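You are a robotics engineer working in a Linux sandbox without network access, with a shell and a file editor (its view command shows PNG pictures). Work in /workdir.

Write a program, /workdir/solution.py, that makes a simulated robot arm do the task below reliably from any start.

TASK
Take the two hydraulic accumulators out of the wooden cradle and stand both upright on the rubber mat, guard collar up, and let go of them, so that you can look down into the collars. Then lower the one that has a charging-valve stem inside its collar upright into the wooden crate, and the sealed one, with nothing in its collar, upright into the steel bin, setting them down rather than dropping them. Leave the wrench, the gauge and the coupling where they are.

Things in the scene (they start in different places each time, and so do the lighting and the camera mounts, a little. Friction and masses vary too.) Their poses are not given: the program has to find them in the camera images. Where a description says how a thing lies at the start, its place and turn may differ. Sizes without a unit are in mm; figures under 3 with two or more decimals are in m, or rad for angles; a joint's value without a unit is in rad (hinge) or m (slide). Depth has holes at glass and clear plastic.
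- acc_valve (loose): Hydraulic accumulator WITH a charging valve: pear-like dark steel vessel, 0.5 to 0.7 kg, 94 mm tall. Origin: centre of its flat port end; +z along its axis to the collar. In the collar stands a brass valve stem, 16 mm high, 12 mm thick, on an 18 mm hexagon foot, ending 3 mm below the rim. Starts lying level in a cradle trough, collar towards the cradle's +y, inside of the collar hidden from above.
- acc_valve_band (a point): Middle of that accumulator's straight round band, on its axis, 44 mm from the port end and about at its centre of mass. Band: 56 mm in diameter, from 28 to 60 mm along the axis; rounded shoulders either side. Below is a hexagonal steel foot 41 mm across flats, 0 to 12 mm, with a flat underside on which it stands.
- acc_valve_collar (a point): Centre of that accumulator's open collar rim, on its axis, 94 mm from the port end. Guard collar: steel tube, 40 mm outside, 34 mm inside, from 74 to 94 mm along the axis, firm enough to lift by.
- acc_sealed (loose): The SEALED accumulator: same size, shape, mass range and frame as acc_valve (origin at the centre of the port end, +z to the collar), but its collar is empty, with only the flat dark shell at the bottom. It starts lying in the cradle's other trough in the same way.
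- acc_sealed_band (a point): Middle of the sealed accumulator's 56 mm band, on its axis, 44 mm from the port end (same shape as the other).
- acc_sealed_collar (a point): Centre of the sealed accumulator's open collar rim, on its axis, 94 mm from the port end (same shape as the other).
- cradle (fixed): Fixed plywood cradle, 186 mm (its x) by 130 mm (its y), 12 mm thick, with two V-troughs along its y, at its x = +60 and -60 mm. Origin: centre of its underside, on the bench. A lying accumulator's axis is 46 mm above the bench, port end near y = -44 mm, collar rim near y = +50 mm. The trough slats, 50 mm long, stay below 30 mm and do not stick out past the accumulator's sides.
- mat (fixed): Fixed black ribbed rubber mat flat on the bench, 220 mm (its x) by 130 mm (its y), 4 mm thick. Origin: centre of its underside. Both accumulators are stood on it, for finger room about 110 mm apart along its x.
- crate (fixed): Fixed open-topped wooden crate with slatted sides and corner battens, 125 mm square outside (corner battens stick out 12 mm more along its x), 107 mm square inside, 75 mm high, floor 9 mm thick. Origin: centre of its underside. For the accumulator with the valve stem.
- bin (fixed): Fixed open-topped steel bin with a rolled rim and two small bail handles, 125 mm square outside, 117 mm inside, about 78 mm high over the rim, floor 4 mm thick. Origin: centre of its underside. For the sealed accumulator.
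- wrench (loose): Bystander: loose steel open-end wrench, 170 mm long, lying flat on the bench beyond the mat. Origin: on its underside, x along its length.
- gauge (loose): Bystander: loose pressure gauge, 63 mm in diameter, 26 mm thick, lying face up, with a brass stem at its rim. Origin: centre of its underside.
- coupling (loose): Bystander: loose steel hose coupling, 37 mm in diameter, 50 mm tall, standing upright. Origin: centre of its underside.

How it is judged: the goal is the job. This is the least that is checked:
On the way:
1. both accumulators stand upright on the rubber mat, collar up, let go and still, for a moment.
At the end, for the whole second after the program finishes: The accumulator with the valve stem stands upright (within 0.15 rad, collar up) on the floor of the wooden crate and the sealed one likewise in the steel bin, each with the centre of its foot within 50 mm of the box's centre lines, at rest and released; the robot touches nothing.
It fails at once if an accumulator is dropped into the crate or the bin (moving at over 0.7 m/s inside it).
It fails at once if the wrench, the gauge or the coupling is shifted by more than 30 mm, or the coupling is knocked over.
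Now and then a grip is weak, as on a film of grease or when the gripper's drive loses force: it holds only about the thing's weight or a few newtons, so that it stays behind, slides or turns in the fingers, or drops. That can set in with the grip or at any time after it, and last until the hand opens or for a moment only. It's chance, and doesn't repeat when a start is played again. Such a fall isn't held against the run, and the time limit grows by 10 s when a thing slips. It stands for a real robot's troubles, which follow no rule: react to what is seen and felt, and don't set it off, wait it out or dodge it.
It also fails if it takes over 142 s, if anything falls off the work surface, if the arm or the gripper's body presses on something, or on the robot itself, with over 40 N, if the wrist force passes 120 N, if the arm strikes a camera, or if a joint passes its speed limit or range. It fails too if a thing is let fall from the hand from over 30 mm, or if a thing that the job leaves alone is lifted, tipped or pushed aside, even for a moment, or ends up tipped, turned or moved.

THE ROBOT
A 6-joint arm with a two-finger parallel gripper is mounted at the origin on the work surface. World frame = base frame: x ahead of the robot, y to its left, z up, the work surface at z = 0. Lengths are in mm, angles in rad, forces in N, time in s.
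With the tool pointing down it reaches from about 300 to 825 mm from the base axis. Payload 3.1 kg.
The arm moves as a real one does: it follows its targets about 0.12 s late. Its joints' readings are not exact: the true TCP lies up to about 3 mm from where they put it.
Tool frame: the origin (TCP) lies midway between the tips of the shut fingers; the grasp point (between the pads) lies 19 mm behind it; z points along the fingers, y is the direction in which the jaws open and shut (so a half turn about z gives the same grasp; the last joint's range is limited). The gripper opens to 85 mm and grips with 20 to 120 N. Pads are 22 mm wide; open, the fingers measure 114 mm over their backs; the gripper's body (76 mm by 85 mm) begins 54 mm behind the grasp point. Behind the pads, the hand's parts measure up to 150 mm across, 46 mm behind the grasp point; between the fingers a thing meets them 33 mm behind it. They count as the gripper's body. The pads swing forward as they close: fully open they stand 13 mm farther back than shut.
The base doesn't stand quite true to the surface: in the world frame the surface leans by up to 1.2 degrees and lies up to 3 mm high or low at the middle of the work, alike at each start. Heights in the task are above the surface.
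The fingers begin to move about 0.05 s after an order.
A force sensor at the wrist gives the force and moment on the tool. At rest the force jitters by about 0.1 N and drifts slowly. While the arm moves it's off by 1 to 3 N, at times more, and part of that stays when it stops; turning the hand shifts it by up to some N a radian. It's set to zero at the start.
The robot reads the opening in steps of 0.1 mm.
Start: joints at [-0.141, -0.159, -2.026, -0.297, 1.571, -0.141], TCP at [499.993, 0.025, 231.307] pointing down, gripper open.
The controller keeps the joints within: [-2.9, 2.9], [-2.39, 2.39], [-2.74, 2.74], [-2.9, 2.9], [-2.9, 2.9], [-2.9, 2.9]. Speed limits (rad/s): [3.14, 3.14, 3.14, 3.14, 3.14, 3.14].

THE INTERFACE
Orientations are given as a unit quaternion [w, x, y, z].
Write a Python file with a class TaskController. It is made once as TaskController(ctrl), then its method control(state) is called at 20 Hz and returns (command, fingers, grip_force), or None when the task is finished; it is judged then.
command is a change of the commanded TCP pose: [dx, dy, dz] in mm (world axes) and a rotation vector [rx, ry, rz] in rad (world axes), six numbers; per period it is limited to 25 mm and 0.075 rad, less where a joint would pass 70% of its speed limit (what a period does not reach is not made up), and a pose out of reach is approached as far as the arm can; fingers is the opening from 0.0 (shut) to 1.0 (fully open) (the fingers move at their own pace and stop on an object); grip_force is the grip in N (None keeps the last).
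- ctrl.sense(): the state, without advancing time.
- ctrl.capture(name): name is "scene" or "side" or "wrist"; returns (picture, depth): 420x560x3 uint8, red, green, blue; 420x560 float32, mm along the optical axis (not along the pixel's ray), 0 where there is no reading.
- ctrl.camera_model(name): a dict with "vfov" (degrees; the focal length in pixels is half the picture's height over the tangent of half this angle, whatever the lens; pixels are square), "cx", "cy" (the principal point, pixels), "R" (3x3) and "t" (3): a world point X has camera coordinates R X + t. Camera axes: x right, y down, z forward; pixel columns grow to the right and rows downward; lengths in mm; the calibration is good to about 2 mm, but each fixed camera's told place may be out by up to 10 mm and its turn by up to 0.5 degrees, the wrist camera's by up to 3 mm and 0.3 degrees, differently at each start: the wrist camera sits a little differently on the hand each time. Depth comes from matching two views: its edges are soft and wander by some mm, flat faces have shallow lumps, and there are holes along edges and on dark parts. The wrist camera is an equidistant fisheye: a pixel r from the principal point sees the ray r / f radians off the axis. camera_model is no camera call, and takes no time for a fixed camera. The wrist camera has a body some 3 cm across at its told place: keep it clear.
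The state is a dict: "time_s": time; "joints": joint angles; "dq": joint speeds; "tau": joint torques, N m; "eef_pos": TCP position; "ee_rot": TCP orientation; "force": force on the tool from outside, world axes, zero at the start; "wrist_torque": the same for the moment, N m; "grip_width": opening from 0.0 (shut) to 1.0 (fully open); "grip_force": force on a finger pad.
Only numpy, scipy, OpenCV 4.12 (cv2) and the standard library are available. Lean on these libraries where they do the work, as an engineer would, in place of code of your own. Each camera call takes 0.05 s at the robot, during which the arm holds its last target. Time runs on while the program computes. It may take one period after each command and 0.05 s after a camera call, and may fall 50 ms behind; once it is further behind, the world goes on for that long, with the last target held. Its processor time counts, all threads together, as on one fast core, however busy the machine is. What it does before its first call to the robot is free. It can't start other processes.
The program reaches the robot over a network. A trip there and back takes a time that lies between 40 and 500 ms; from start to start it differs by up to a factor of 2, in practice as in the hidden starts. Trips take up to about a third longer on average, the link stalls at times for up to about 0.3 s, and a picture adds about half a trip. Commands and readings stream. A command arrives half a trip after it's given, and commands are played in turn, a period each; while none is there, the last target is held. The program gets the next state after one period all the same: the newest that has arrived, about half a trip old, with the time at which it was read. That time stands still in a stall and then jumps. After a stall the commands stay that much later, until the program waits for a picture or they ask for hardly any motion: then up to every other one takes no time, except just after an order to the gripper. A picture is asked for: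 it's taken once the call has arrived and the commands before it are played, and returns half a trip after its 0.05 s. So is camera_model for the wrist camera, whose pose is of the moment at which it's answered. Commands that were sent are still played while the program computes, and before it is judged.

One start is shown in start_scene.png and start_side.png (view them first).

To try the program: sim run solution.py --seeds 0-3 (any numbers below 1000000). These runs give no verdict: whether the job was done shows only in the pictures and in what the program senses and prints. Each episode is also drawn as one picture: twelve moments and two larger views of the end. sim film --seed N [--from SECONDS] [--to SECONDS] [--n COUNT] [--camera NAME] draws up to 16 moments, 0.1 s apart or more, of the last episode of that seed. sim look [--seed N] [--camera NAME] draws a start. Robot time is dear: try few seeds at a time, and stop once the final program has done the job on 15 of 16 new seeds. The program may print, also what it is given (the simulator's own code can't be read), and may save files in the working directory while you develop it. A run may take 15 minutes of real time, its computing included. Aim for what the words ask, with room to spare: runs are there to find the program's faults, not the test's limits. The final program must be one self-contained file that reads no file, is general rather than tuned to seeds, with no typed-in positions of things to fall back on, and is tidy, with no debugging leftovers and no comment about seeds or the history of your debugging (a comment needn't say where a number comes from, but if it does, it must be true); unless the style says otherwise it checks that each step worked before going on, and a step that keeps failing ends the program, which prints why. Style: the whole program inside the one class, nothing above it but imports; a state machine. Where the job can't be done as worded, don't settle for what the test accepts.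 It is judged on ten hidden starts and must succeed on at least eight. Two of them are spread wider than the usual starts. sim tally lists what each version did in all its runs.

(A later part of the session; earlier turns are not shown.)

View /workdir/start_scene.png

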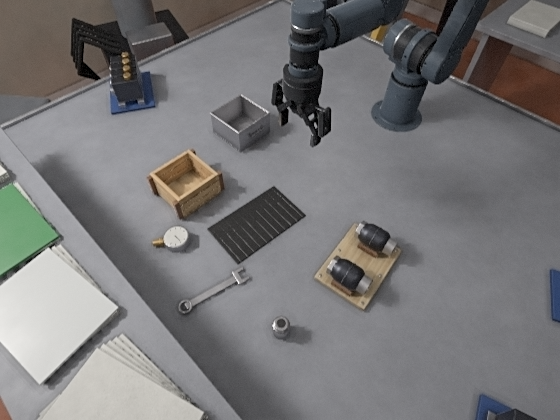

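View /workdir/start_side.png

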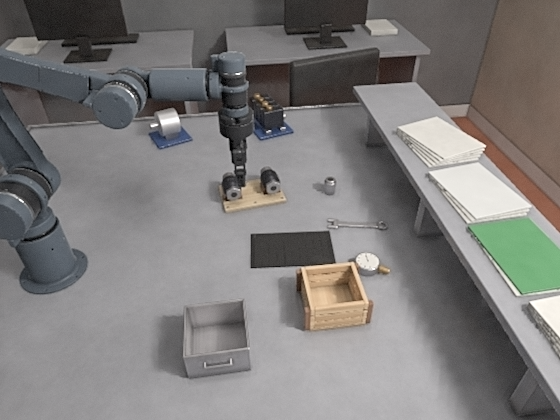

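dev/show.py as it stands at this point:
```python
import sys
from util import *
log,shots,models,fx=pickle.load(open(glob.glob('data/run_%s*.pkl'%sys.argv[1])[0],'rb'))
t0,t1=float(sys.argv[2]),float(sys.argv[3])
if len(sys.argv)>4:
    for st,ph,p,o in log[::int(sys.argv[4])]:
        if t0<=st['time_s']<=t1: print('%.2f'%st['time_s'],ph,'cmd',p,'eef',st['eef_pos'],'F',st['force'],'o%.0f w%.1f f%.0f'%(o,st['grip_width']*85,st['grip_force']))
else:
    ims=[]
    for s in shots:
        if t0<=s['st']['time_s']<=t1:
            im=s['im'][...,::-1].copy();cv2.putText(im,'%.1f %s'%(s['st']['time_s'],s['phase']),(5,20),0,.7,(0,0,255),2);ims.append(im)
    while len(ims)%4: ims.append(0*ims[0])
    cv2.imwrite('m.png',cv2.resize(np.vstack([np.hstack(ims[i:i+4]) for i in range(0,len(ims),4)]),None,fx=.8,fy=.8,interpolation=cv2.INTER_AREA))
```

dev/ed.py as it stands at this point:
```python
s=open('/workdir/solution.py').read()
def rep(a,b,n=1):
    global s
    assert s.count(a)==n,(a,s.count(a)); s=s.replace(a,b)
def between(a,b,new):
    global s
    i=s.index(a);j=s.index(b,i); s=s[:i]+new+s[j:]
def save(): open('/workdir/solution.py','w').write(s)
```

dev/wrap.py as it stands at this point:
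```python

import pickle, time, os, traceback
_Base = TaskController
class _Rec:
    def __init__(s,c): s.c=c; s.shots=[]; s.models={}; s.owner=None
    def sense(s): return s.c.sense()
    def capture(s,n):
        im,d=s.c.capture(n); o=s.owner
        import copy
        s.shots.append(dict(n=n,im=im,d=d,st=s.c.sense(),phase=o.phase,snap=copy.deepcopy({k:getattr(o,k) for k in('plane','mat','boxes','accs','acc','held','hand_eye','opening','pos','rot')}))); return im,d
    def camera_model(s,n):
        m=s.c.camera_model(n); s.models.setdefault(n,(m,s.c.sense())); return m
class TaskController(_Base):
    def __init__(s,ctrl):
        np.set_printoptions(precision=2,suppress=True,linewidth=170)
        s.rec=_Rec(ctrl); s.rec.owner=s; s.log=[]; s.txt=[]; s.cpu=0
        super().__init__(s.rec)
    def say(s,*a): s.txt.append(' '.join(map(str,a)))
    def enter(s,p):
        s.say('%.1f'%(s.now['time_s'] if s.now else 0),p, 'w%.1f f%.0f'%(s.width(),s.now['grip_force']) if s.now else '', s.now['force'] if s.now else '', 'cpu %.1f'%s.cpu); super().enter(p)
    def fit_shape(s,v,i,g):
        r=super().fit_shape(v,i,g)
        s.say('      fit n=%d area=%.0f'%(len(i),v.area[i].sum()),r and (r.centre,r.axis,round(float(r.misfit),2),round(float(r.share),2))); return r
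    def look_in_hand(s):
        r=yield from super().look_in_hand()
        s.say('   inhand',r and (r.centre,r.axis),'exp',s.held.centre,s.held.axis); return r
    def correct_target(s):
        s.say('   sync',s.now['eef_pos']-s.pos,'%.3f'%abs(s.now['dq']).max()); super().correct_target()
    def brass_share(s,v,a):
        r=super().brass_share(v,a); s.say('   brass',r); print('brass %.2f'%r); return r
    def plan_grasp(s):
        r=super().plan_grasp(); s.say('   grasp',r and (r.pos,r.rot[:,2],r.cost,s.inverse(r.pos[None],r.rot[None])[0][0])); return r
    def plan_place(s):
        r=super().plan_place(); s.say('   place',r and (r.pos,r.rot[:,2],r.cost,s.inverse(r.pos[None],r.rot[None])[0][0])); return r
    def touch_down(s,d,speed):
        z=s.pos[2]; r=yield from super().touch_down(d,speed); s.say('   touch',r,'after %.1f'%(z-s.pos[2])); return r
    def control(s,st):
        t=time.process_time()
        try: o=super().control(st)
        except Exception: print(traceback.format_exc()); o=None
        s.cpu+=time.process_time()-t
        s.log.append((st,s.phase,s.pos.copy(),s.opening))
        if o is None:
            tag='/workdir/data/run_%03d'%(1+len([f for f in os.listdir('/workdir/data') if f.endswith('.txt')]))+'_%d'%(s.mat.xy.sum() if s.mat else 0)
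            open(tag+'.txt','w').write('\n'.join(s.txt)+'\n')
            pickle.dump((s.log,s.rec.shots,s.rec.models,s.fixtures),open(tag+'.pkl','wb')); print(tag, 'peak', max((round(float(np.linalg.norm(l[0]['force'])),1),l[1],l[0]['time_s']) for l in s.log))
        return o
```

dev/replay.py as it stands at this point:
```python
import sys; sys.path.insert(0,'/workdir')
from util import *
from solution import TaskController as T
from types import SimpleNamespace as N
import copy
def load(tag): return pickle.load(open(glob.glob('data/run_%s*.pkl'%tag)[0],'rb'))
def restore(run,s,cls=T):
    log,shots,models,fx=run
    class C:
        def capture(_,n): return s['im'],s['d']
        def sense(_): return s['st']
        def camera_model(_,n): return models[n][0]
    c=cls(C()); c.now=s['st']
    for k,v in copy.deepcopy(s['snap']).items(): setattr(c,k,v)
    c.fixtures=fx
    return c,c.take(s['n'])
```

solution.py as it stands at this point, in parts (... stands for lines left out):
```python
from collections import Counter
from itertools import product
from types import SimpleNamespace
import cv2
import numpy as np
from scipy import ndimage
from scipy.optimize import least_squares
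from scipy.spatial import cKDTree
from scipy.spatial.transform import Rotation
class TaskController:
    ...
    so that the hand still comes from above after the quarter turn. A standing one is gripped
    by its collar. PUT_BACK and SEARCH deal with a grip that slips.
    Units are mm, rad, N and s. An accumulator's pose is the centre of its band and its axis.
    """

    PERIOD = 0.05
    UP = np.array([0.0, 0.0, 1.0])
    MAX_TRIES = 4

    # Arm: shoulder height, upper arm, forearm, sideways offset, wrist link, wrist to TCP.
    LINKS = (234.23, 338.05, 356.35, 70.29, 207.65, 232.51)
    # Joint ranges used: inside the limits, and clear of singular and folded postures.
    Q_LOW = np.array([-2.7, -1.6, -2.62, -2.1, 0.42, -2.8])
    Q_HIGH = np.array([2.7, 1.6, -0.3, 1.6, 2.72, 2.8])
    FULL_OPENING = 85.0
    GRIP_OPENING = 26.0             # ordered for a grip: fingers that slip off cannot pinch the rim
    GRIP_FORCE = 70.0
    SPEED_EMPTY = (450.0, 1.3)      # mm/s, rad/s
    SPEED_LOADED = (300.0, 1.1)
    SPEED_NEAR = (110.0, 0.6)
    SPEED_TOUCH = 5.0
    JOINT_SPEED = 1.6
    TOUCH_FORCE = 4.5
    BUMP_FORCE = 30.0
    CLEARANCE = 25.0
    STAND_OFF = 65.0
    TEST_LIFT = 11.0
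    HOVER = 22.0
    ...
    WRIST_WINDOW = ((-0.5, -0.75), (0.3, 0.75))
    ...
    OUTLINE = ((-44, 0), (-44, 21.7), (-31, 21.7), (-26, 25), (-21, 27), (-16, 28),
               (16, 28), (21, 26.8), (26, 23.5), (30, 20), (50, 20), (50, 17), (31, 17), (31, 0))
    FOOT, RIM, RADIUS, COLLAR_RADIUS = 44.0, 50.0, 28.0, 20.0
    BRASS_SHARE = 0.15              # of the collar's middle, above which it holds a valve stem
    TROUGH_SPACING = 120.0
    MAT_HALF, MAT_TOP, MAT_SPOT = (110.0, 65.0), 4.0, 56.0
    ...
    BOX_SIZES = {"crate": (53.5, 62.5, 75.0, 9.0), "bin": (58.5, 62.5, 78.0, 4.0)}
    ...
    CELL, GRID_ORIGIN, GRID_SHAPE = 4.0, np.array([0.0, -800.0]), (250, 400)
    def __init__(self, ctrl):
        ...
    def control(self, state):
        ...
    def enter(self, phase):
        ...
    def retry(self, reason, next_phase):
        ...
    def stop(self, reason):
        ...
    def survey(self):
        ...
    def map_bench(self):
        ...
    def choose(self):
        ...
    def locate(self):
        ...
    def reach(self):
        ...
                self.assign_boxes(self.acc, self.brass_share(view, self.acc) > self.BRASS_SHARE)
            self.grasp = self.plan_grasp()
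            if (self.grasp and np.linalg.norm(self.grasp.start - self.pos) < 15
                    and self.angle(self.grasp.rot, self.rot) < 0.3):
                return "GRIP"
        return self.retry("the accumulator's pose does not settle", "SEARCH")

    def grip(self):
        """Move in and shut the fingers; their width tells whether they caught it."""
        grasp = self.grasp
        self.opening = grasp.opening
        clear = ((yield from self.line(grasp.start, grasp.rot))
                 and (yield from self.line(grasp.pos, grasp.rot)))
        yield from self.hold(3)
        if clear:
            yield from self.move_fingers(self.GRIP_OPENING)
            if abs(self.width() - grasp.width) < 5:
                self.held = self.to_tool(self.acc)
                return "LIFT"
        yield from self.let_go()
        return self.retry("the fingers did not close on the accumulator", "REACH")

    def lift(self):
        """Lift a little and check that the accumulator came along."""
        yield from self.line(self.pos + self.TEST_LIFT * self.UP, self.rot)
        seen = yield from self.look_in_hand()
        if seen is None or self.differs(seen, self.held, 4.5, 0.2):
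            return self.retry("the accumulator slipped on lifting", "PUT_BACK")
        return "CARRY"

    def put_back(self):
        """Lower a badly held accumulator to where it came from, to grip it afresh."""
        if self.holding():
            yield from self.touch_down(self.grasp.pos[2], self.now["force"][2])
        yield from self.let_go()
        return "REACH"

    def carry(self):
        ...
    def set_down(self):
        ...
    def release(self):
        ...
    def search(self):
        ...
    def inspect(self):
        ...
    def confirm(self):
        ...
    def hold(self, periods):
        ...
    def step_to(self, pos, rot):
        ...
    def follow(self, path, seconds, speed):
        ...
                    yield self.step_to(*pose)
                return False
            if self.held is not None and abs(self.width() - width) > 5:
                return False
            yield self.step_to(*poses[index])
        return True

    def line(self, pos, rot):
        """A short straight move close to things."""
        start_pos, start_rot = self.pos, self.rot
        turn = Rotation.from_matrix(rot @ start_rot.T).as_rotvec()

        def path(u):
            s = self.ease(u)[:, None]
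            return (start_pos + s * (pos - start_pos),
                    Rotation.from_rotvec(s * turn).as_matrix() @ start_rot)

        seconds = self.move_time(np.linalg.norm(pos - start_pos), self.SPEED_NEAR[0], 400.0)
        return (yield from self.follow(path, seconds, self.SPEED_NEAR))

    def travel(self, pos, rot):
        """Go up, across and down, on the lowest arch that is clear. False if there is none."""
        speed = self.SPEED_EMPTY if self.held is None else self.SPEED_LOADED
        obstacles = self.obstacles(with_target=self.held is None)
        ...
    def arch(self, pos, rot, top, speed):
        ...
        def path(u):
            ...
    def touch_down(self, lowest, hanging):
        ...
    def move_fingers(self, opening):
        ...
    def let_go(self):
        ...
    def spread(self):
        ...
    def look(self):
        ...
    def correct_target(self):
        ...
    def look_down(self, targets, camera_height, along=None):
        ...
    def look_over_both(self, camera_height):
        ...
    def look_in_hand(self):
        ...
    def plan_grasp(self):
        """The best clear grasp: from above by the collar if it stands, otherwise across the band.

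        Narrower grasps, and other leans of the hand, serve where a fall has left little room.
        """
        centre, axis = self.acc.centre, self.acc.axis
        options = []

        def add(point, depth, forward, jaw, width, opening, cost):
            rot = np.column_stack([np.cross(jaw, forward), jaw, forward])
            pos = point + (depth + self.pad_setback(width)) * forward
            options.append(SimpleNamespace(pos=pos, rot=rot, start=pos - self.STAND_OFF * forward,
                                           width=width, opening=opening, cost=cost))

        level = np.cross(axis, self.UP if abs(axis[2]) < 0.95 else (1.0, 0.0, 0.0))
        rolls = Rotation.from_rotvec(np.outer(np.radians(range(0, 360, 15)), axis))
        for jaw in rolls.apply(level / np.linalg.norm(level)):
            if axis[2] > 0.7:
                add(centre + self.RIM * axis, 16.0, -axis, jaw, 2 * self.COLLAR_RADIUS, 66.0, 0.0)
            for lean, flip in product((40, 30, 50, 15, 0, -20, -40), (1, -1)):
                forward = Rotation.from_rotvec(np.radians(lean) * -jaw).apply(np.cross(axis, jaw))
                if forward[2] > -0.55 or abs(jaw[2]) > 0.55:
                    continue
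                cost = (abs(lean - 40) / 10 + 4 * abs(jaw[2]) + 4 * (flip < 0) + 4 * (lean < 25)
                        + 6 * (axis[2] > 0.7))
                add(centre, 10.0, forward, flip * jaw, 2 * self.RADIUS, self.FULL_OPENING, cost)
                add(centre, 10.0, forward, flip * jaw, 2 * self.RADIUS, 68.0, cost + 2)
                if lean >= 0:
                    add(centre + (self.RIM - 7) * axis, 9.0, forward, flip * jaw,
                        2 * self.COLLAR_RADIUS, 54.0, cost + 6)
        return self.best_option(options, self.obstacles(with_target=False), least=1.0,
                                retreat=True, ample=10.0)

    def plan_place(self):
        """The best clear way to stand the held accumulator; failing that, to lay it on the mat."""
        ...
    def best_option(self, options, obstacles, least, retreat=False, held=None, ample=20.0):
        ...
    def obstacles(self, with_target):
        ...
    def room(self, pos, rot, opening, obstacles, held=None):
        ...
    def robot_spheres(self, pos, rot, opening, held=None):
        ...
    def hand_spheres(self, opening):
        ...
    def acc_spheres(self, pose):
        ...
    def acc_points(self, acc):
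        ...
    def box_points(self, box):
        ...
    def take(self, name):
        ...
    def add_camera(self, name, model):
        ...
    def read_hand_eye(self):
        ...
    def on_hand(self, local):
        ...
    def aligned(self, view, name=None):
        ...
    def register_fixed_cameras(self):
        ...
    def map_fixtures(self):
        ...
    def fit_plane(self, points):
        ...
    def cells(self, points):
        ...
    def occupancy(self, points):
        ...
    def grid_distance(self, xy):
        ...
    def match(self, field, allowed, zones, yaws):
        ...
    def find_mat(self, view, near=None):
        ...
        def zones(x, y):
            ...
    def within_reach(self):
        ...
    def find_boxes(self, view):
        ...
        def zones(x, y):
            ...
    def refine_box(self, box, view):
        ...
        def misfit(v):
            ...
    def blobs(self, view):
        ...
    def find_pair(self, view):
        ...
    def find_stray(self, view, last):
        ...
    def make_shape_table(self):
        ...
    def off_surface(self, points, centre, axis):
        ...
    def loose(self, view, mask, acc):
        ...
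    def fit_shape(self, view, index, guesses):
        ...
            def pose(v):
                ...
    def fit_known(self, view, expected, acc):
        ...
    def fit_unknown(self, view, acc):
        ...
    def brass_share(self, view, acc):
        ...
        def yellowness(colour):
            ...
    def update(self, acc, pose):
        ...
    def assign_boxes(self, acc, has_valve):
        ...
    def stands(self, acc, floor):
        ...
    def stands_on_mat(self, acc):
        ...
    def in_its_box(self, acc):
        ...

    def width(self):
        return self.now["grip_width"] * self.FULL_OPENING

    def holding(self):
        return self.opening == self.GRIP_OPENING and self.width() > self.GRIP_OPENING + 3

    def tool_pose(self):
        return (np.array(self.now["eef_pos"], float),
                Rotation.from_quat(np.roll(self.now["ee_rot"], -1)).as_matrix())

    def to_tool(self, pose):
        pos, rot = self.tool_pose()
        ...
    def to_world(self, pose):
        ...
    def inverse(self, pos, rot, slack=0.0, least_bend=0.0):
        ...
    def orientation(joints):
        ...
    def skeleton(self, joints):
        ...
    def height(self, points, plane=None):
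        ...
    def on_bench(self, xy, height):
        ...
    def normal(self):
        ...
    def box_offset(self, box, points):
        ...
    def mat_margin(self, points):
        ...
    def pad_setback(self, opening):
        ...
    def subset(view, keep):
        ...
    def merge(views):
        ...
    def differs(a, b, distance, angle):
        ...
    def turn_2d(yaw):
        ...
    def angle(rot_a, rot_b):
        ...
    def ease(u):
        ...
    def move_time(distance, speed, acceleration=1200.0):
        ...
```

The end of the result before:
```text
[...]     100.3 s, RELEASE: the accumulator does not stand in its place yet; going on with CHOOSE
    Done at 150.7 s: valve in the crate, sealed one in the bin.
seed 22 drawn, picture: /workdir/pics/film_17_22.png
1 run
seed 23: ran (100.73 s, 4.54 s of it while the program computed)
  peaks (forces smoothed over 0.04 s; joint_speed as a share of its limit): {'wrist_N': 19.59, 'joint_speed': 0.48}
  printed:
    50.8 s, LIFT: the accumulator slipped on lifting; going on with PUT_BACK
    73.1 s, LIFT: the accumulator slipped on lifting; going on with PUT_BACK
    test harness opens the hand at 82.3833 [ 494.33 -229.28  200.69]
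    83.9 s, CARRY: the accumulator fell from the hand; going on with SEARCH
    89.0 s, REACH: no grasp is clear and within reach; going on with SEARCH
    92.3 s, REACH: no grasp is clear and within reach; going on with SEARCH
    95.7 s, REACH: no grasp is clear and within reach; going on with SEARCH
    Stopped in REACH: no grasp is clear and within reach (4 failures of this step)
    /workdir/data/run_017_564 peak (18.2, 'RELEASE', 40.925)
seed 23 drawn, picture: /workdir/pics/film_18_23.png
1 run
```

```bash
cd /workdir; grep -v "fit n\|sync" data/run_016*.txt | sed -n '/^7[0-9].*CARRY/,$p' | head -70; python3 dev/show.py 017 80 93; sim film --seed 23 --from 81.8 --to 84.2 --n 12 --camera side; python3 dev/show.py 017 80.5 84 2
```

View /workdir/m.png

View /workdir/pics/film_17_22.png

```text
71.4 CARRY w37.5 f71 [ 0.3  -0.08 -4.82] cpu 3.3
   place (array([ 676.52, -238.81,   86.63]), array([ 0.01, -0.  , -1.  ]), 0, array([-0.44,  0.64, -1.49, -0.56,  1.57, -2.32]))
   inhand None exp [ 1.62  0.18 31.88] [-0.01 -0.   -1.  ]
74.1 SEARCH w26.0 f0 [ 0.16 -0.29  0.22] cpu 3.5
77.6 LOCATE w85.0 f0 [ 0.42 -0.52  0.29] cpu 3.5
80.0 CHOOSE w85.0 f0 [ 0.11  0.06 -0.09] cpu 3.6
80.1 REACH w85.0 f0 [ 0.2  -0.07  0.19] cpu 3.8
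   grasp (array([ 485.9 , -106.52,   13.4 ]), array([ 0.21,  0.16, -0.96]), np.float64(6.5), array([-0.47,  0.38, -2.41, -1.33,  1.81,  2.02]))
   grasp (array([ 483.16, -101.11,   14.98]), array([ 0.21,  0.16, -0.96]), np.float64(6.5), array([-0.46,  0.37, -2.42, -1.34,  1.81,  2.03]))
88.2 GRIP w85.0 f0 [0.26 0.14 0.41] cpu 3.8
90.7 LIFT w53.7 f78 [-0.26  0.07  2.88] cpu 3.9
   inhand (array([ -0.78,   1.55, -14.59]), array([ 0.96, -0.  , -0.26])) exp [  0.07   0.77 -14.93] [ 0.97 -0.   -0.26]
92.1 CARRY w53.7 f77 [ 0.29  0.12 -4.91] cpu 3.9
   place (array([515.81,  45.75,  19.6 ]), array([ 0.07,  0.26, -0.96]), 0, array([-0.17,  0.35, -2.29, -1.1 ,  1.84,  1.67]))
   inhand (array([ -0.75,   1.57, -14.63]), array([ 0.96, -0.  , -0.26])) exp [  0.07   0.77 -14.93] [ 0.97 -0.   -0.26]
94.3 SET_DOWN w53.7 f77 [ 0.15  0.22 -4.76] cpu 4.0
   touch True after 5.3
   inhand (array([ -0.82,   1.54, -14.71]), array([ 0.96, -0.  , -0.27])) exp [  0.07   0.77 -14.93] [ 0.97 -0.   -0.26]
97.6 RELEASE w53.7 f79 [-5.03 -0.86 10.76] cpu 4.1
100.3 CHOOSE w83.6 f0 [ 0.01 -0.08  0.23] cpu 4.2
100.4 REACH w83.6 f0 [0.22 0.09 0.34] cpu 4.2
   grasp (array([517.48,  52.34,  23.51]), array([ 0.17,  0.62, -0.76]), np.float64(0.0), array([-0.34,  0.42, -2.33, -1.11,  2.27,  1.47]))
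   grasp (array([516.25,  53.93,  22.57]), array([ 0.17,  0.62, -0.76]), np.float64(0.0), array([-0.33,  0.43, -2.34, -1.14,  2.27,  1.49]))
102.3 GRIP w85.0 f0 [-0.03  0.11  0.27] cpu 4.2
104.7 LIFT w54.0 f75 [-0.7   3.01  3.04] cpu 4.3
   inhand (array([  1.86,   1.31, -17.27]), array([ 0.76, -0.  , -0.64])) exp [  1.66  -0.13 -15.94] [ 0.76  0.   -0.65]
106.0 CARRY w54.0 f74 [-0.08 -0.1  -4.67] cpu 4.3
   place (array([513.85,  30.95,  38.34]), array([-0.  , -0.76, -0.65]), 0, array([ 0.26,  0.44, -2.08, -0.66,  0.74,  1.96]))
   inhand (array([  1.6 ,   1.47, -17.39]), array([ 0.77, -0.01, -0.64])) exp [  1.66  -0.13 -15.94] [ 0.76  0.   -0.65]
109.6 SET_DOWN w54.0 f75 [ 0.3  -0.04 -4.64] cpu 4.4
   touch True after 7.0
   inhand (array([  1.67,   1.2 , -17.47]), array([ 0.77, -0.  , -0.64])) exp [  1.66  -0.13 -15.94] [ 0.76  0.   -0.65]
113.3 RELEASE w54.0 f76 [-9.84  2.19 14.61] cpu 4.5
116.0 CHOOSE w83.9 f0 [ 0.17 -0.25  0.34] cpu 4.6
116.1 REACH w83.9 f0 [ 0.02 -0.21  0.22] cpu 4.6
   grasp (array([514.95,  42.73,  82.26]), array([ 0.01,  0.  , -1.  ]), 0.0, array([-0.06,  0.16, -2.21, -0.8 ,  1.57,  2.04]))
   brass 0.5729665071770335
   grasp (array([514.82,  44.17,  82.06]), array([ 0.01,  0.  , -1.  ]), 0.0, array([-0.05,  0.16, -2.21, -0.8 ,  1.57,  2.04]))
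118.6 GRIP w66.0 f0 [-0.07  0.12  0.2 ] cpu 4.7
121.0 LIFT w37.1 f73 [ 0.06 -1.49  5.59] cpu 4.7
   inhand (array([-0.1 ,  1.09, 31.13]), array([ 0.01,  0.01, -1.  ])) exp [-0.22  1.13 32.06] [ 0. -0. -1.]
122.3 CARRY w37.1 f71 [ 0.13  0.03 -4.81] cpu 4.7
   place (array([ 676.73, -238.28,   86.81]), array([ 0.01,  0.  , -1.  ]), 0, array([-0.44,  0.64, -1.49, -0.56,  1.57,  2.01]))
   inhand (array([-0.06,  1.11, 31.01]), array([ 0.  ,  0.01, -1.  ])) exp [-0.22  1.13 32.06] [ 0. -0. -1.]
125.9 SET_DOWN w37.1 f71 [ 0.23 -0.13 -4.51] cpu 4.8
   touch True after 7.5
   inhand (array([ 0.3 ,  0.92, 30.79]), array([-0.01,  0.01, -1.  ])) exp [-0.22  1.13 32.06] [ 0. -0. -1.]
129.8 RELEASE w37.1 f73 [-1.36  0.03 11.93] cpu 4.9
132.5 CHOOSE w67.0 f0 [-0.13 -0.06  0.27] cpu 5.0
132.6 REACH w67.0 f0 [-0.01 -0.12  0.43] cpu 5.1
   grasp (array([629.08,  40.27,  80.34]), array([ 0.01,  0.  , -1.  ]), 0.0, array([-0.05,  0.44, -1.83, -0.7 ,  1.57,  2.05]))
   brass 0.0
   grasp (array([627.54,  41.27,  81.76]), array([ 0.01,  0.  , -1.  ]), 0.0, array([-0.05,  0.43, -1.83, -0.7 ,  1.57,  2.05]))
134.8 GRIP w66.0 f0 [0.41 0.18 0.74] cpu 5.1
137.1 LIFT w37.5 f71 [-0.02 -0.39  4.65] cpu 5.2
   inhand (array([-0.7 ,  1.43, 31.79]), array([-0., -0., -1.])) exp [ 0.12  0.72 31.95] [-0. -0. -1.]
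138.4 CARRY w37.5 f71 [ 0.29  0.14 -5.21] cpu 5.2
   place (array([ 400.87, -243.36,   80.19]), array([ 0.01,  0.  , -1.  ]), 0, array([-0.7 ,  0.03, -2.36, -0.82,  1.58,  1.56]))
   inhand (array([-0.63,  1.39, 31.77]), array([-0.  ,  0.01, -1.  ])) exp [ 0.12  0.72 31.95] [-0. -0. -1.]
142.2 SET_DOWN w37.5 f71 [ 0.18  0.   -5.07] cpu 5.3
   touch True after 5.6
   inhand (array([-0.39,  1.3 , 31.67]), array([-0.01,  0.01, -1.  ])) exp [ 0.12  0.72 31.95] [-0. -0. -1.]
145.6 RELEASE w37.5 f72 [ 2.34 -1.88  7.99] cpu 5.3
148.4 CHOOSE w67.5 f0 [ 0.2  -0.02  0.33] cpu 5.4
148.5 CONFIRM w67.5 f0 [0.23 0.05 0.47] cpu 5.5
150.7 DONE w85.0 f0 [ 0.04 -0.19  0.68] cpu 5.5
picture: /workdir/pics/part_0_23.png
81.03 CARRY cmd [655.633 -35.746 108.306] eef [655.295 -35.747  95.242] F [-0.229  0.15  -6.482] o26 w36.8 f73
81.13 CARRY cmd [655.633 -35.746 127.79 ] eef [655.401 -35.779  95.41 ] F [-0.268  0.129 -6.438] o26 w36.8 f73
81.22 CARRY cmd [655.607 -35.798 151.674] eef [655.448 -35.76   95.485] F [-0.342  0.219 -6.429] o26 w36.8 f73
81.33 CARRY cmd [653.79  -39.296 174.842] eef [655.045 -35.729  96.075] F [-0.18  -0.179 -7.475] o26 w36.8 f73
81.38 CARRY cmd [649.103 -48.081 192.333] eef [654.634 -35.755  98.581] F [-0.5    0.177 -8.039] o26 w36.8 f73
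81.53 CARRY cmd [641.514 -61.615 200.399] eef [655.063 -35.85  117.653] F [-0.517  0.006 -7.67 ] o26 w36.8 f73
81.64 CARRY cmd [631.024 -79.085 200.692] eef [655.373 -35.881 143.014] F [-0.584 -1.103 -6.88 ] o26 w36.8 f73
81.72 CARRY cmd [617.717 -99.47  200.692] eef [655.264 -36.272 161.464] F [-0.441 -0.658 -6.35 ] o26 w36.8 f73
81.82 CARRY cmd [ 601.817 -121.624  200.692] eef [652.792 -41.017 183.27 ] F [-0.185  0.879 -6.3  ] o26 w36.8 f73
81.90 CARRY cmd [ 583.728 -144.382  200.692] eef [648.348 -49.807 195.873] F [ 0.006  0.799 -6.058] o26 w36.8 f73
82.04 CARRY cmd [ 564.037 -166.651  200.692] eef [637.868 -73.345 206.283] F [ 0.535  0.655 -4.311] o26 w36.8 f73
82.14 CARRY cmd [ 543.502 -187.499  200.692] eef [623.24  -92.639 202.824] F [-0.556  0.768 -8.389] o26 w36.8 f73
82.17 CARRY cmd [ 522.998 -206.208  200.692] eef [618.038 -99.621 202.343] F [-1.145  1.254 -7.655] o26 w36.8 f73
82.28 CARRY cmd [ 503.456 -222.299  200.692] eef [ 602.422 -121.841  202.575] F [-1.723 -1.047 -5.682] o26 w36.8 f73
82.43 CARRY cmd [ 485.789 -235.522  200.692] eef [ 578.534 -155.648  202.578] F [ 0.007 -0.483 -6.452] o26 w36.8 f73
82.52 CARRY cmd [ 470.826 -245.811  200.692] eef [ 562.948 -171.723  202.706] F [-0.752  0.098 -6.779] o26 w36.8 f73
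82.62 CARRY cmd [ 459.265 -253.22   200.375] eef [ 542.873 -191.256  202.982] F [ 1.595  0.633 -5.093] o26 w36.8 f73
82.72 CARRY cmd [ 451.636 -257.862  192.247] eef [ 520.409 -211.89   203.161] F [-0.822  0.254 -5.903] o26 w36.8 f73
82.83 CARRY cmd [ 448.283 -259.842  175.036] eef [ 499.543 -230.846  205.082] F [-0.973 -0.805 -0.371] o26 w41.2 f0
82.89 CARRY cmd [ 448.135 -259.929  153.019] eef [ 489.186 -239.82   206.443] F [-1.015 -1.292  0.65 ] o26 w41.2 f0
83.03 CARRY cmd [ 448.135 -259.929  131.666] eef [ 467.735 -254.02   206.312] F [-1.063 -0.563  0.855] o26 w38.9 f0
83.12 CARRY cmd [ 448.135 -259.929  122.941] eef [ 458.118 -259.06   203.582] F [-0.161 -0.677 -0.109] o26 w26.7 f0
83.22 CARRY cmd [ 448.135 -259.929  122.941] eef [ 451.069 -261.589  193.419] F [-1.199 -0.625 -0.079] o26 w26.0 f0
83.33 CARRY cmd [ 448.135 -259.929  122.941] eef [ 448.745 -263.447  176.642] F [-0.537 -0.595 -0.009] o26 w26.0 f0
83.44 SEARCH cmd [ 448.135 -259.929  122.941] eef [ 448.002 -263.392  156.599] F [-0.247 -1.102  0.424] o56 w26.0 f0
```

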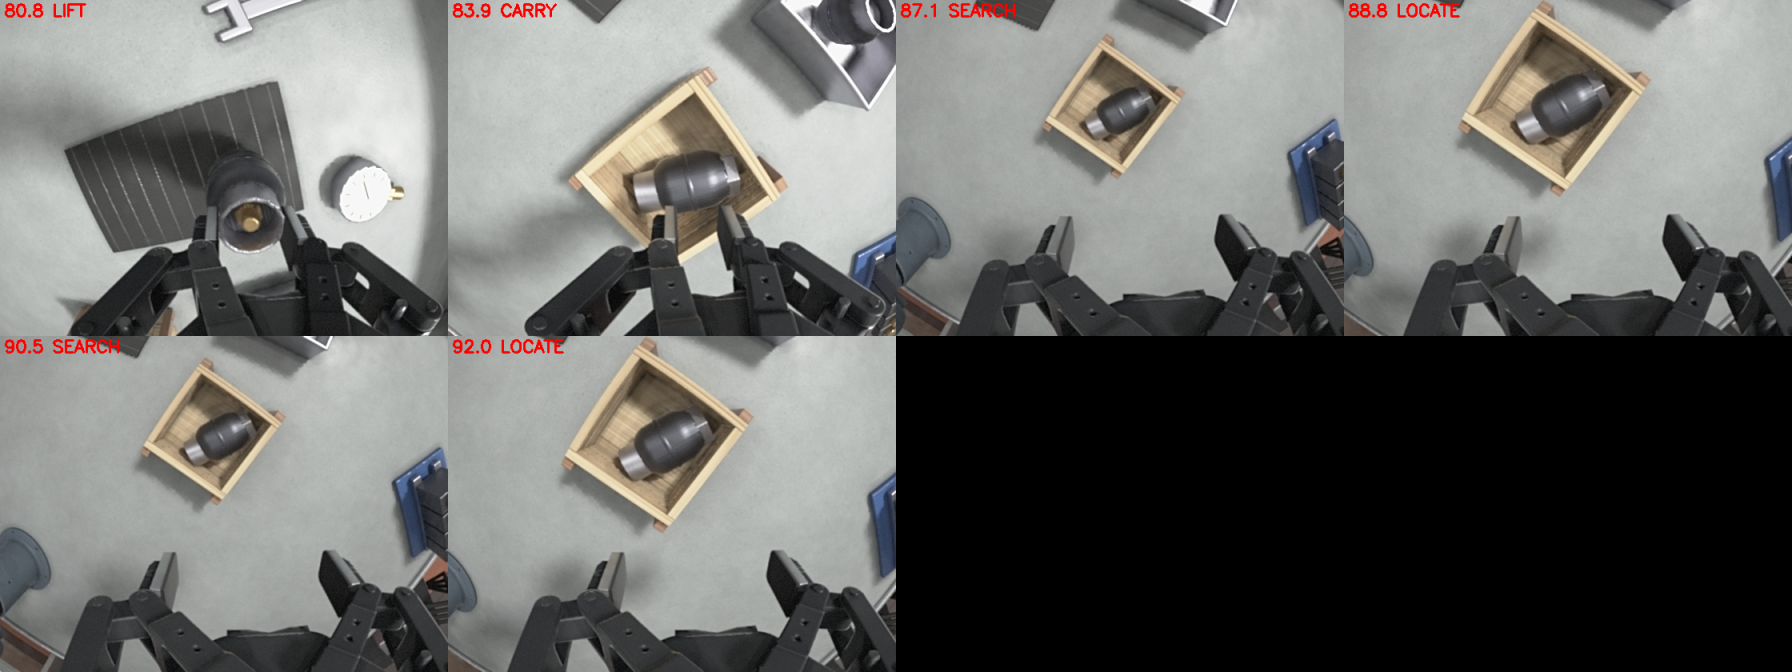

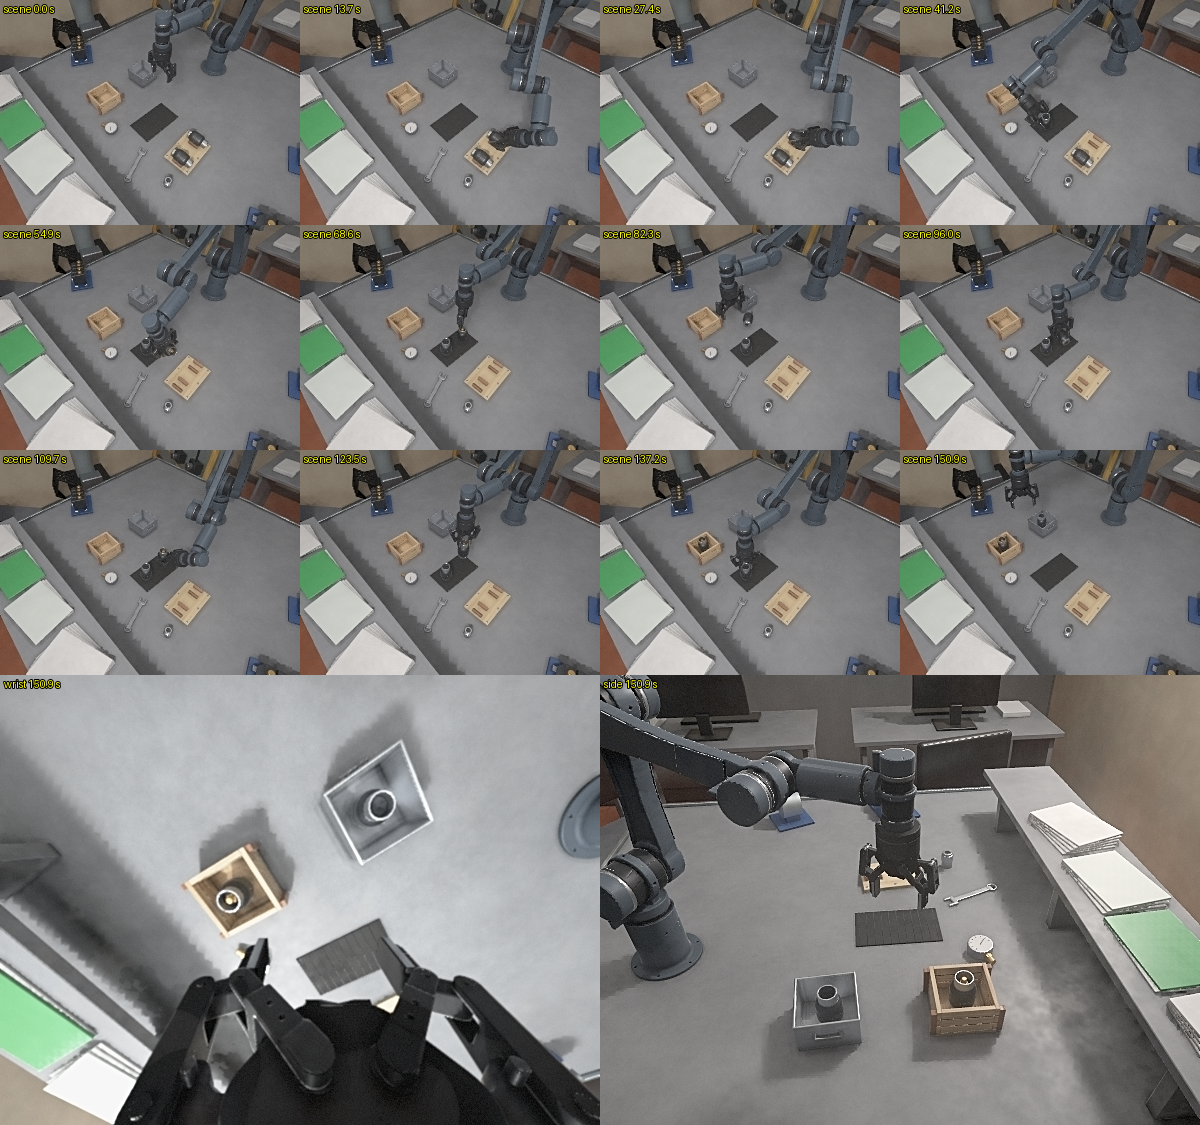

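```bash
cd /workdir; rm -f data/run_016*.pkl; grep -h -B4 "PUT_BACK" data/run_01[67]*.txt | grep -v "fit n"; python3 dev/show.py 017 49.4 51 2; cat > dev/t4.py <<'E'
from replay import *
run=load('017');ims=[]
for ph in('REACH','LIFT','RELEASE'):
  for s in [[s for s in run[1] if s['phase']==ph][i] for i in((0,) if ph!='RELEASE' else (-1,))]:
    c,v=restore(run,s);c.on_hand=lambda l:np.zeros(len(l),bool);v=c.take('wrist');p,R=c.tool_pose();L=(v.points-p)@R
    k=(abs(L[:,0])<25)&(abs(L[:,1])<95)&(L[:,2]<10)&(L[:,2]>-120);L=L[k]
    im=np.zeros((420,600,3),'u1');im[(35-L[:,2]*3).astype(int),(300+L[:,1]*3).astype(int)]=255
    for x,r in zip(*c.hand_spheres(c.width())): cv2.circle(im,(int(300+x[1]*3),int(35-x[2]*3)),int(r*3),(0,0,255))
    cv2.putText(im,'%.0f'%c.width(),(5,20),0,.7,(0,255,0));ims.append(im)
cv2.imwrite('m.png',np.hstack(ims))
E
python3 dev/t4.py
```

View /workdir/m.png

```text
   inhand (array([  7.33,   1.19, -11.64]), array([ 0.78,  0.01, -0.63])) exp [ -0.04   0.48 -15.96] [ 0.77 -0.   -0.64]
15.0 PUT_BACK w54.9 f18 [-5.25 -1.8  -0.11] cpu 1.5
--
   inhand (array([ 5.8 ,  0.93, -9.89]), array([ 0.76,  0.01, -0.65])) exp [ -0.05   0.56 -16.11] [ 0.77 -0.   -0.64]
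24.9 PUT_BACK w54.3 f34 [-4.95 -1.39 -0.37] cpu 1.9
--
   inhand (array([-1.71,  1.89, 40.27]), array([-0., -0., -1.])) exp [ 0.56  0.07 31.44] [-0.  0. -1.]
50.8 PUT_BACK w37.7 f25 [-1.02  0.33 -2.03] cpu 2.4
--
   inhand (array([-0.73,  1.53, 39.09]), array([ 0.01,  0.01, -1.  ])) exp [ 1.29 -0.32 31.45] [-0.  0. -1.]
73.1 PUT_BACK w37.4 f30 [-0.91  0.01 -2.64] cpu 3.2
49.49 GRIP cmd [545.03  -32.693  84.885] eef [545.209 -33.211  84.79 ] F [-1.708  0.1   -0.433] o26 w38.1 f25
49.59 GRIP cmd [545.03  -32.693  84.885] eef [545.218 -33.205  84.799] F [-1.697  0.017 -0.634] o26 w38.1 f25
49.69 LIFT cmd [545.03  -32.693  86.496] eef [545.217 -33.203  84.796] F [-1.67  -0.015 -0.796] o26 w38.1 f25
49.79 LIFT cmd [545.03  -32.693  90.385] eef [545.219 -33.212  84.797] F [-1.568 -0.028 -0.721] o26 w38.1 f25
49.89 LIFT cmd [545.03  -32.693  94.274] eef [545.218 -33.212  84.799] F [-1.666 -0.049 -0.756] o26 w38.1 f25
49.98 LIFT cmd [545.03  -32.693  95.885] eef [545.275 -33.255  84.782] F [-2.242  0.094  1.363] o26 w38.1 f25
50.07 LIFT cmd [545.03  -32.693  95.885] eef [545.27  -33.259  84.777] F [-2.201  0.079  1.302] o26 w38.1 f25
50.18 LIFT cmd [545.03  -32.693  95.885] eef [544.552 -33.015  84.665] F [ 1.014 -0.625  0.669] o26 w38.1 f25
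50.18 LIFT cmd [545.03  -32.693  95.885] eef [544.552 -33.015  84.665] F [ 1.014 -0.625  0.669] o26 w38.1 f25
```

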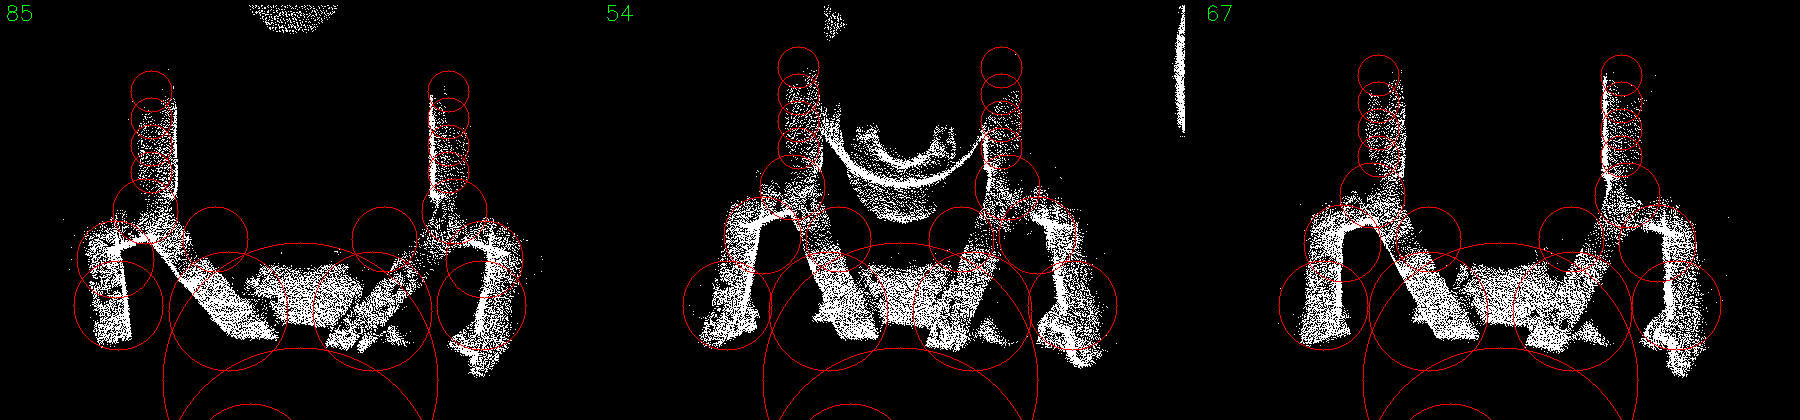

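```bash
cd /workdir/dev; python3 - <<'E'
from ed import *
rep('''        def add(point, depth, forward, jaw, width, opening, cost):''','''        def add(point, depth, forward, jaw, width, opening, cost, speed=self.SPEED_NEAR):''')
rep("width=width, opening=opening, cost=cost))","width=width, opening=opening, cost=cost, speed=speed))")
rep('''                        2 * self.COLLAR_RADIUS, 54.0, cost + 6)
''','''                        2 * self.COLLAR_RADIUS, 54.0, cost + 6)
                # Fingertips only; off centre, one finger rolls the accumulator between the two.
                for aside in (0, 5, -5, 10, -10, 15, -15) if abs(lean) <= 20 else ():
                    add(centre + aside * jaw, 6.0, forward, flip * jaw, 2 * self.RADIUS, 65.0,
                        cost + 7 + abs(aside) / 2, self.SPEED_TIGHT)
''')
rep('''    SPEED_TOUCH =''','''    SPEED_TIGHT = (30.0, 0.6)
    SPEED_TOUCH =''')
rep('''    def line(self, pos, rot):''','''    def line(self, pos, rot, speed=SPEED_NEAR):''')
rep('''self.SPEED_NEAR[0], 400.0)
        return (yield from self.follow(path, seconds, self.SPEED_NEAR))''','''speed[0], 400.0)
        return (yield from self.follow(path, seconds, speed))''')
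between("    def grip(self):","    def put_back",'''    def grip(self):
        """Move in and shut the fingers; their width and force tell whether the grip is good."""
        grasp = self.grasp
        self.opening = grasp.opening
        clear = ((yield from self.line(grasp.start, grasp.rot))
                 and (yield from self.line(grasp.pos, grasp.rot, grasp.speed)))
        yield from self.hold(3)
        if clear:
            yield from self.move_fingers(self.GRIP_OPENING)
            if abs(self.width() - grasp.width) < 5 and self.grip_is_firm():
                self.held = self.to_tool(self.acc)
                self.held.centre[1] = 0.0
                return "LIFT"
        yield from self.let_go()
        return self.retry("no firm grip on the accumulator", "REACH")

    def lift(self):
        """Lift a little and check that the accumulator came along."""
        yield from self.line(self.pos + self.TEST_LIFT * self.UP, self.rot)
        seen = yield from self.look_in_hand()
        if seen is None or self.differs(seen, self.held, 5.0, 0.2) or not self.grip_is_firm():
            return self.retry("the grip gave way on lifting", "PUT_BACK")
        self.held = seen if self.differs(seen, self.held, 3.0, 0.07) else self.held
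        return "CARRY"

''')
rep('''    def tool_pose(self):''','''    def grip_is_firm(self):
        return self.now["grip_force"] > 0.75 * self.GRIP_FORCE

    def tool_pose(self):''')
rep("SPEED_EMPTY = (450.0, 1.3) ","SPEED_EMPTY = (450.0, 1.4) ")
rep("MAX_TRIES = 4","MAX_TRIES = 5")
save()
w=open('wrap.py').read()
w=w.replace("dict(n=n,im=im,d=d,","dict(n=n,im=im,d=d.astype(np.float16 if len(s.shots)>28 else np.float32),")
w=w.replace("pickle.dump((s.log,s.rec.shots,","pickle.dump((s.log,s.rec.shots[:36],")
open('wrap.py','w').write(w)
E
cd ..; sed -i 's/return im,d$/return im,d/' dev/wrap.py; sed -i "s/return s\['im'\],s\['d'\]/return s['im'],s['d'].astype('f4')/" dev/replay.py; OMP_NUM_THREADS=1 python3 dev/mc.py | head -8; cat > dev/t5.py <<'E'
from replay import *
import time
run=load('017')
s=[s for s in run[1] if s['phase']=='LOCATE'][-1]
c,v=restore(run,s);c.update(c.acc,c.fit_unknown(v,c.acc));t=time.process_time();print(c.acc.centre,c.acc.axis,c.plan_grasp(),time.process_time()-t)
E
OMP_NUM_THREADS=1 python3 dev/t5.py
```

```text
cradle Counter({'stand': 80})
bench Counter({'stand': 74, 'lay': 6})
crate Counter({'lay': 37, 'nograsp': 26, 'stand': 17})
bin Counter({'nograsp': 41, 'lay': 29, 'stand': 10})
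[np.float64(0.6772673733804476), np.float64(0.0)]
[np.float64(0.0), np.float64(0.5474537037037037)]
[np.float64(0.0), np.float64(0.7439678284182306)]
[np.float64(0.0), np.float64(0.6334134615384616)]
[ 439.344 -275.908   38.615] [-0.865  0.502 -0.005] None 0.12162304099999999
```

```bash
cd /workdir; cat >> dev/t5.py <<'E'
b=c.boxes['crate'];print((c.acc.centre[:2]-b.xy)@c.turn_2d(b.yaw),c.acc.axis[:2]@c.turn_2d(b.yaw))
def bo(options,ob,**k):
    r=[]
    for o in options:
        if c.inverse(o.pos[None],o.rot[None])[1][0]:
            w=np.array([o.pos-k*o.rot[:,2] for k in(0,30,65)]);r.append((c.room(w,np.array([o.rot]*3),o.opening,ob).min(),o.opening,o.cost,o.rot[:,2],o.rot[2,1],o.pos-c.acc.centre))
    for x in sorted(r,key=lambda x:-x[0])[:10]:print(x)
c.best_option=bo;c.plan_grasp()
E
OMP_NUM_THREADS=1 python3 dev/t5.py
```

```text
[ 439.344 -275.908   38.615] [-0.865  0.502 -0.005] None 0.11653304799999997
[ -6.909 -16.948] [-0.909  0.416]
(np.float64(0.7451287152544932), 65.0, np.float64(25.0), array([ 0.228, -0.132, -0.965]), np.float64(-0.0), array([ 10.08 ,  11.492, -10.796]))
(np.float64(-0.8711317931687415), 65.0, np.float64(22.5), array([ 0.228, -0.132, -0.965]), np.float64(-0.0), array([  7.57 ,   7.168, -10.796]))
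(np.float64(-1.0335175117800652), 65.0, np.float64(26.5), array([ 0.004, -0.002, -1.   ]), np.float64(-0.0), array([  7.577,  12.946, -11.191]))
(np.float64(-4.096168877314334), 65.0, np.float64(24.53526499562623), array([-0.414, -0.041, -0.909]), np.float64(0.25881624890655747), array([ -2.205,   3.718, -11.469]))
(np.float64(-4.328454307728602), 65.0, np.float64(27.03526499562623), array([-0.414, -0.041, -0.909]), np.float64(0.25881624890655747), array([-9.496, -8.803, -7.587]))
(np.float64(-4.640931571558854), 65.0, np.float64(24.53526499562623), array([-0.414, -0.041, -0.909]), np.float64(0.25881624890655747), array([-7.066, -4.629, -8.881]))
(np.float64(-4.740831698772192), 65.0, np.float64(26.499978392656832), array([-0.057,  0.576, -0.815]), np.float64(0.4999945981642078), array([ -7.126,  -4.804, -16.625]))
(np.float64(-4.740831698772192), 65.0, np.float64(30.499978392656832), array([-0.057,  0.576, -0.815]), np.float64(-0.4999945981642078), array([ -7.126,  -4.804, -16.625]))
(np.float64(-4.7836982106159684), 65.0, np.float64(20.03526499562623), array([-0.126, -0.226, -0.966]), np.float64(0.25881624890655747), array([ -1.411,  -2.53 , -10.809]))
(np.float64(-4.937122187549561), 65.0, np.float64(23.999978392656832), array([-0.057,  0.576, -0.815]), np.float64(0.4999945981642078), array([ -4.962,  -1.053, -14.125]))
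```

```bash
cd /workdir; sed -i 's/(0, 5, -5, 10, -10, 15, -15) if/(0, 6, -6, 12, -12, 18, -18) if/' solution.py; (cat solution.py dev/wrap.py; echo "WHICH,WHEN=3,30"; cat dev/inj.py) > dev/drop_test5.py; (cat solution.py dev/wrap.py; echo "WHICH,WHEN=4,30"; cat dev/inj.py) > dev/drop_test6.py;  sim run dev/drop_test6.py --seeds 23 | grep -v brass; sim run dev/drop_test5.py --seeds 24 | grep -v brass
```

```text
seed 23: ran (150.42 s, 8.43 s of it while the program computed)
  peaks (forces smoothed over 0.04 s; joint_speed as a share of its limit): {'wrist_N': 22.83, 'joint_speed': 0.5}
  printed:
    test harness opens the hand at 66.9833 [ 500.41 -224.15  200.84]
    68.6 s, CARRY: the accumulator fell from the hand; going on with SEARCH
    86.5 s, REACH: the accumulator's pose does not settle; going on with SEARCH
    102.3 s, REACH: the accumulator's pose does not settle; going on with SEARCH
    117.7 s, REACH: the accumulator's pose does not settle; going on with SEARCH
    133.3 s, REACH: the accumulator's pose does not settle; going on with SEARCH
    Stopped in REACH: the accumulator's pose does not settle (5 failures of this step)
    /workdir/data/run_018_564 peak (23.5, 'RELEASE', 40.5667)
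seed 23 drawn, picture: /workdir/pics/film_19_23.png
1 run
seed 24: ran (76.99 s, 3.06 s of it while the program computed)
  peaks (forces smoothed over 0.04 s; joint_speed as a share of its limit): {'wrist_N': 48.73, 'joint_speed': 0.49}
  printed:
    test harness opens the hand at 51.7333 [ 664.75 -233.46  190.91]
    53.5 s, CARRY: the accumulator fell from the hand; going on with SEARCH
    Done at 75.4 s: valve in the crate, sealed one in the bin.
    /workdir/data/run_019_468 peak (46.2, 'RELEASE', 20.6667)
seed 24 drawn, picture: /workdir/pics/film_20_24.png
1 run
```

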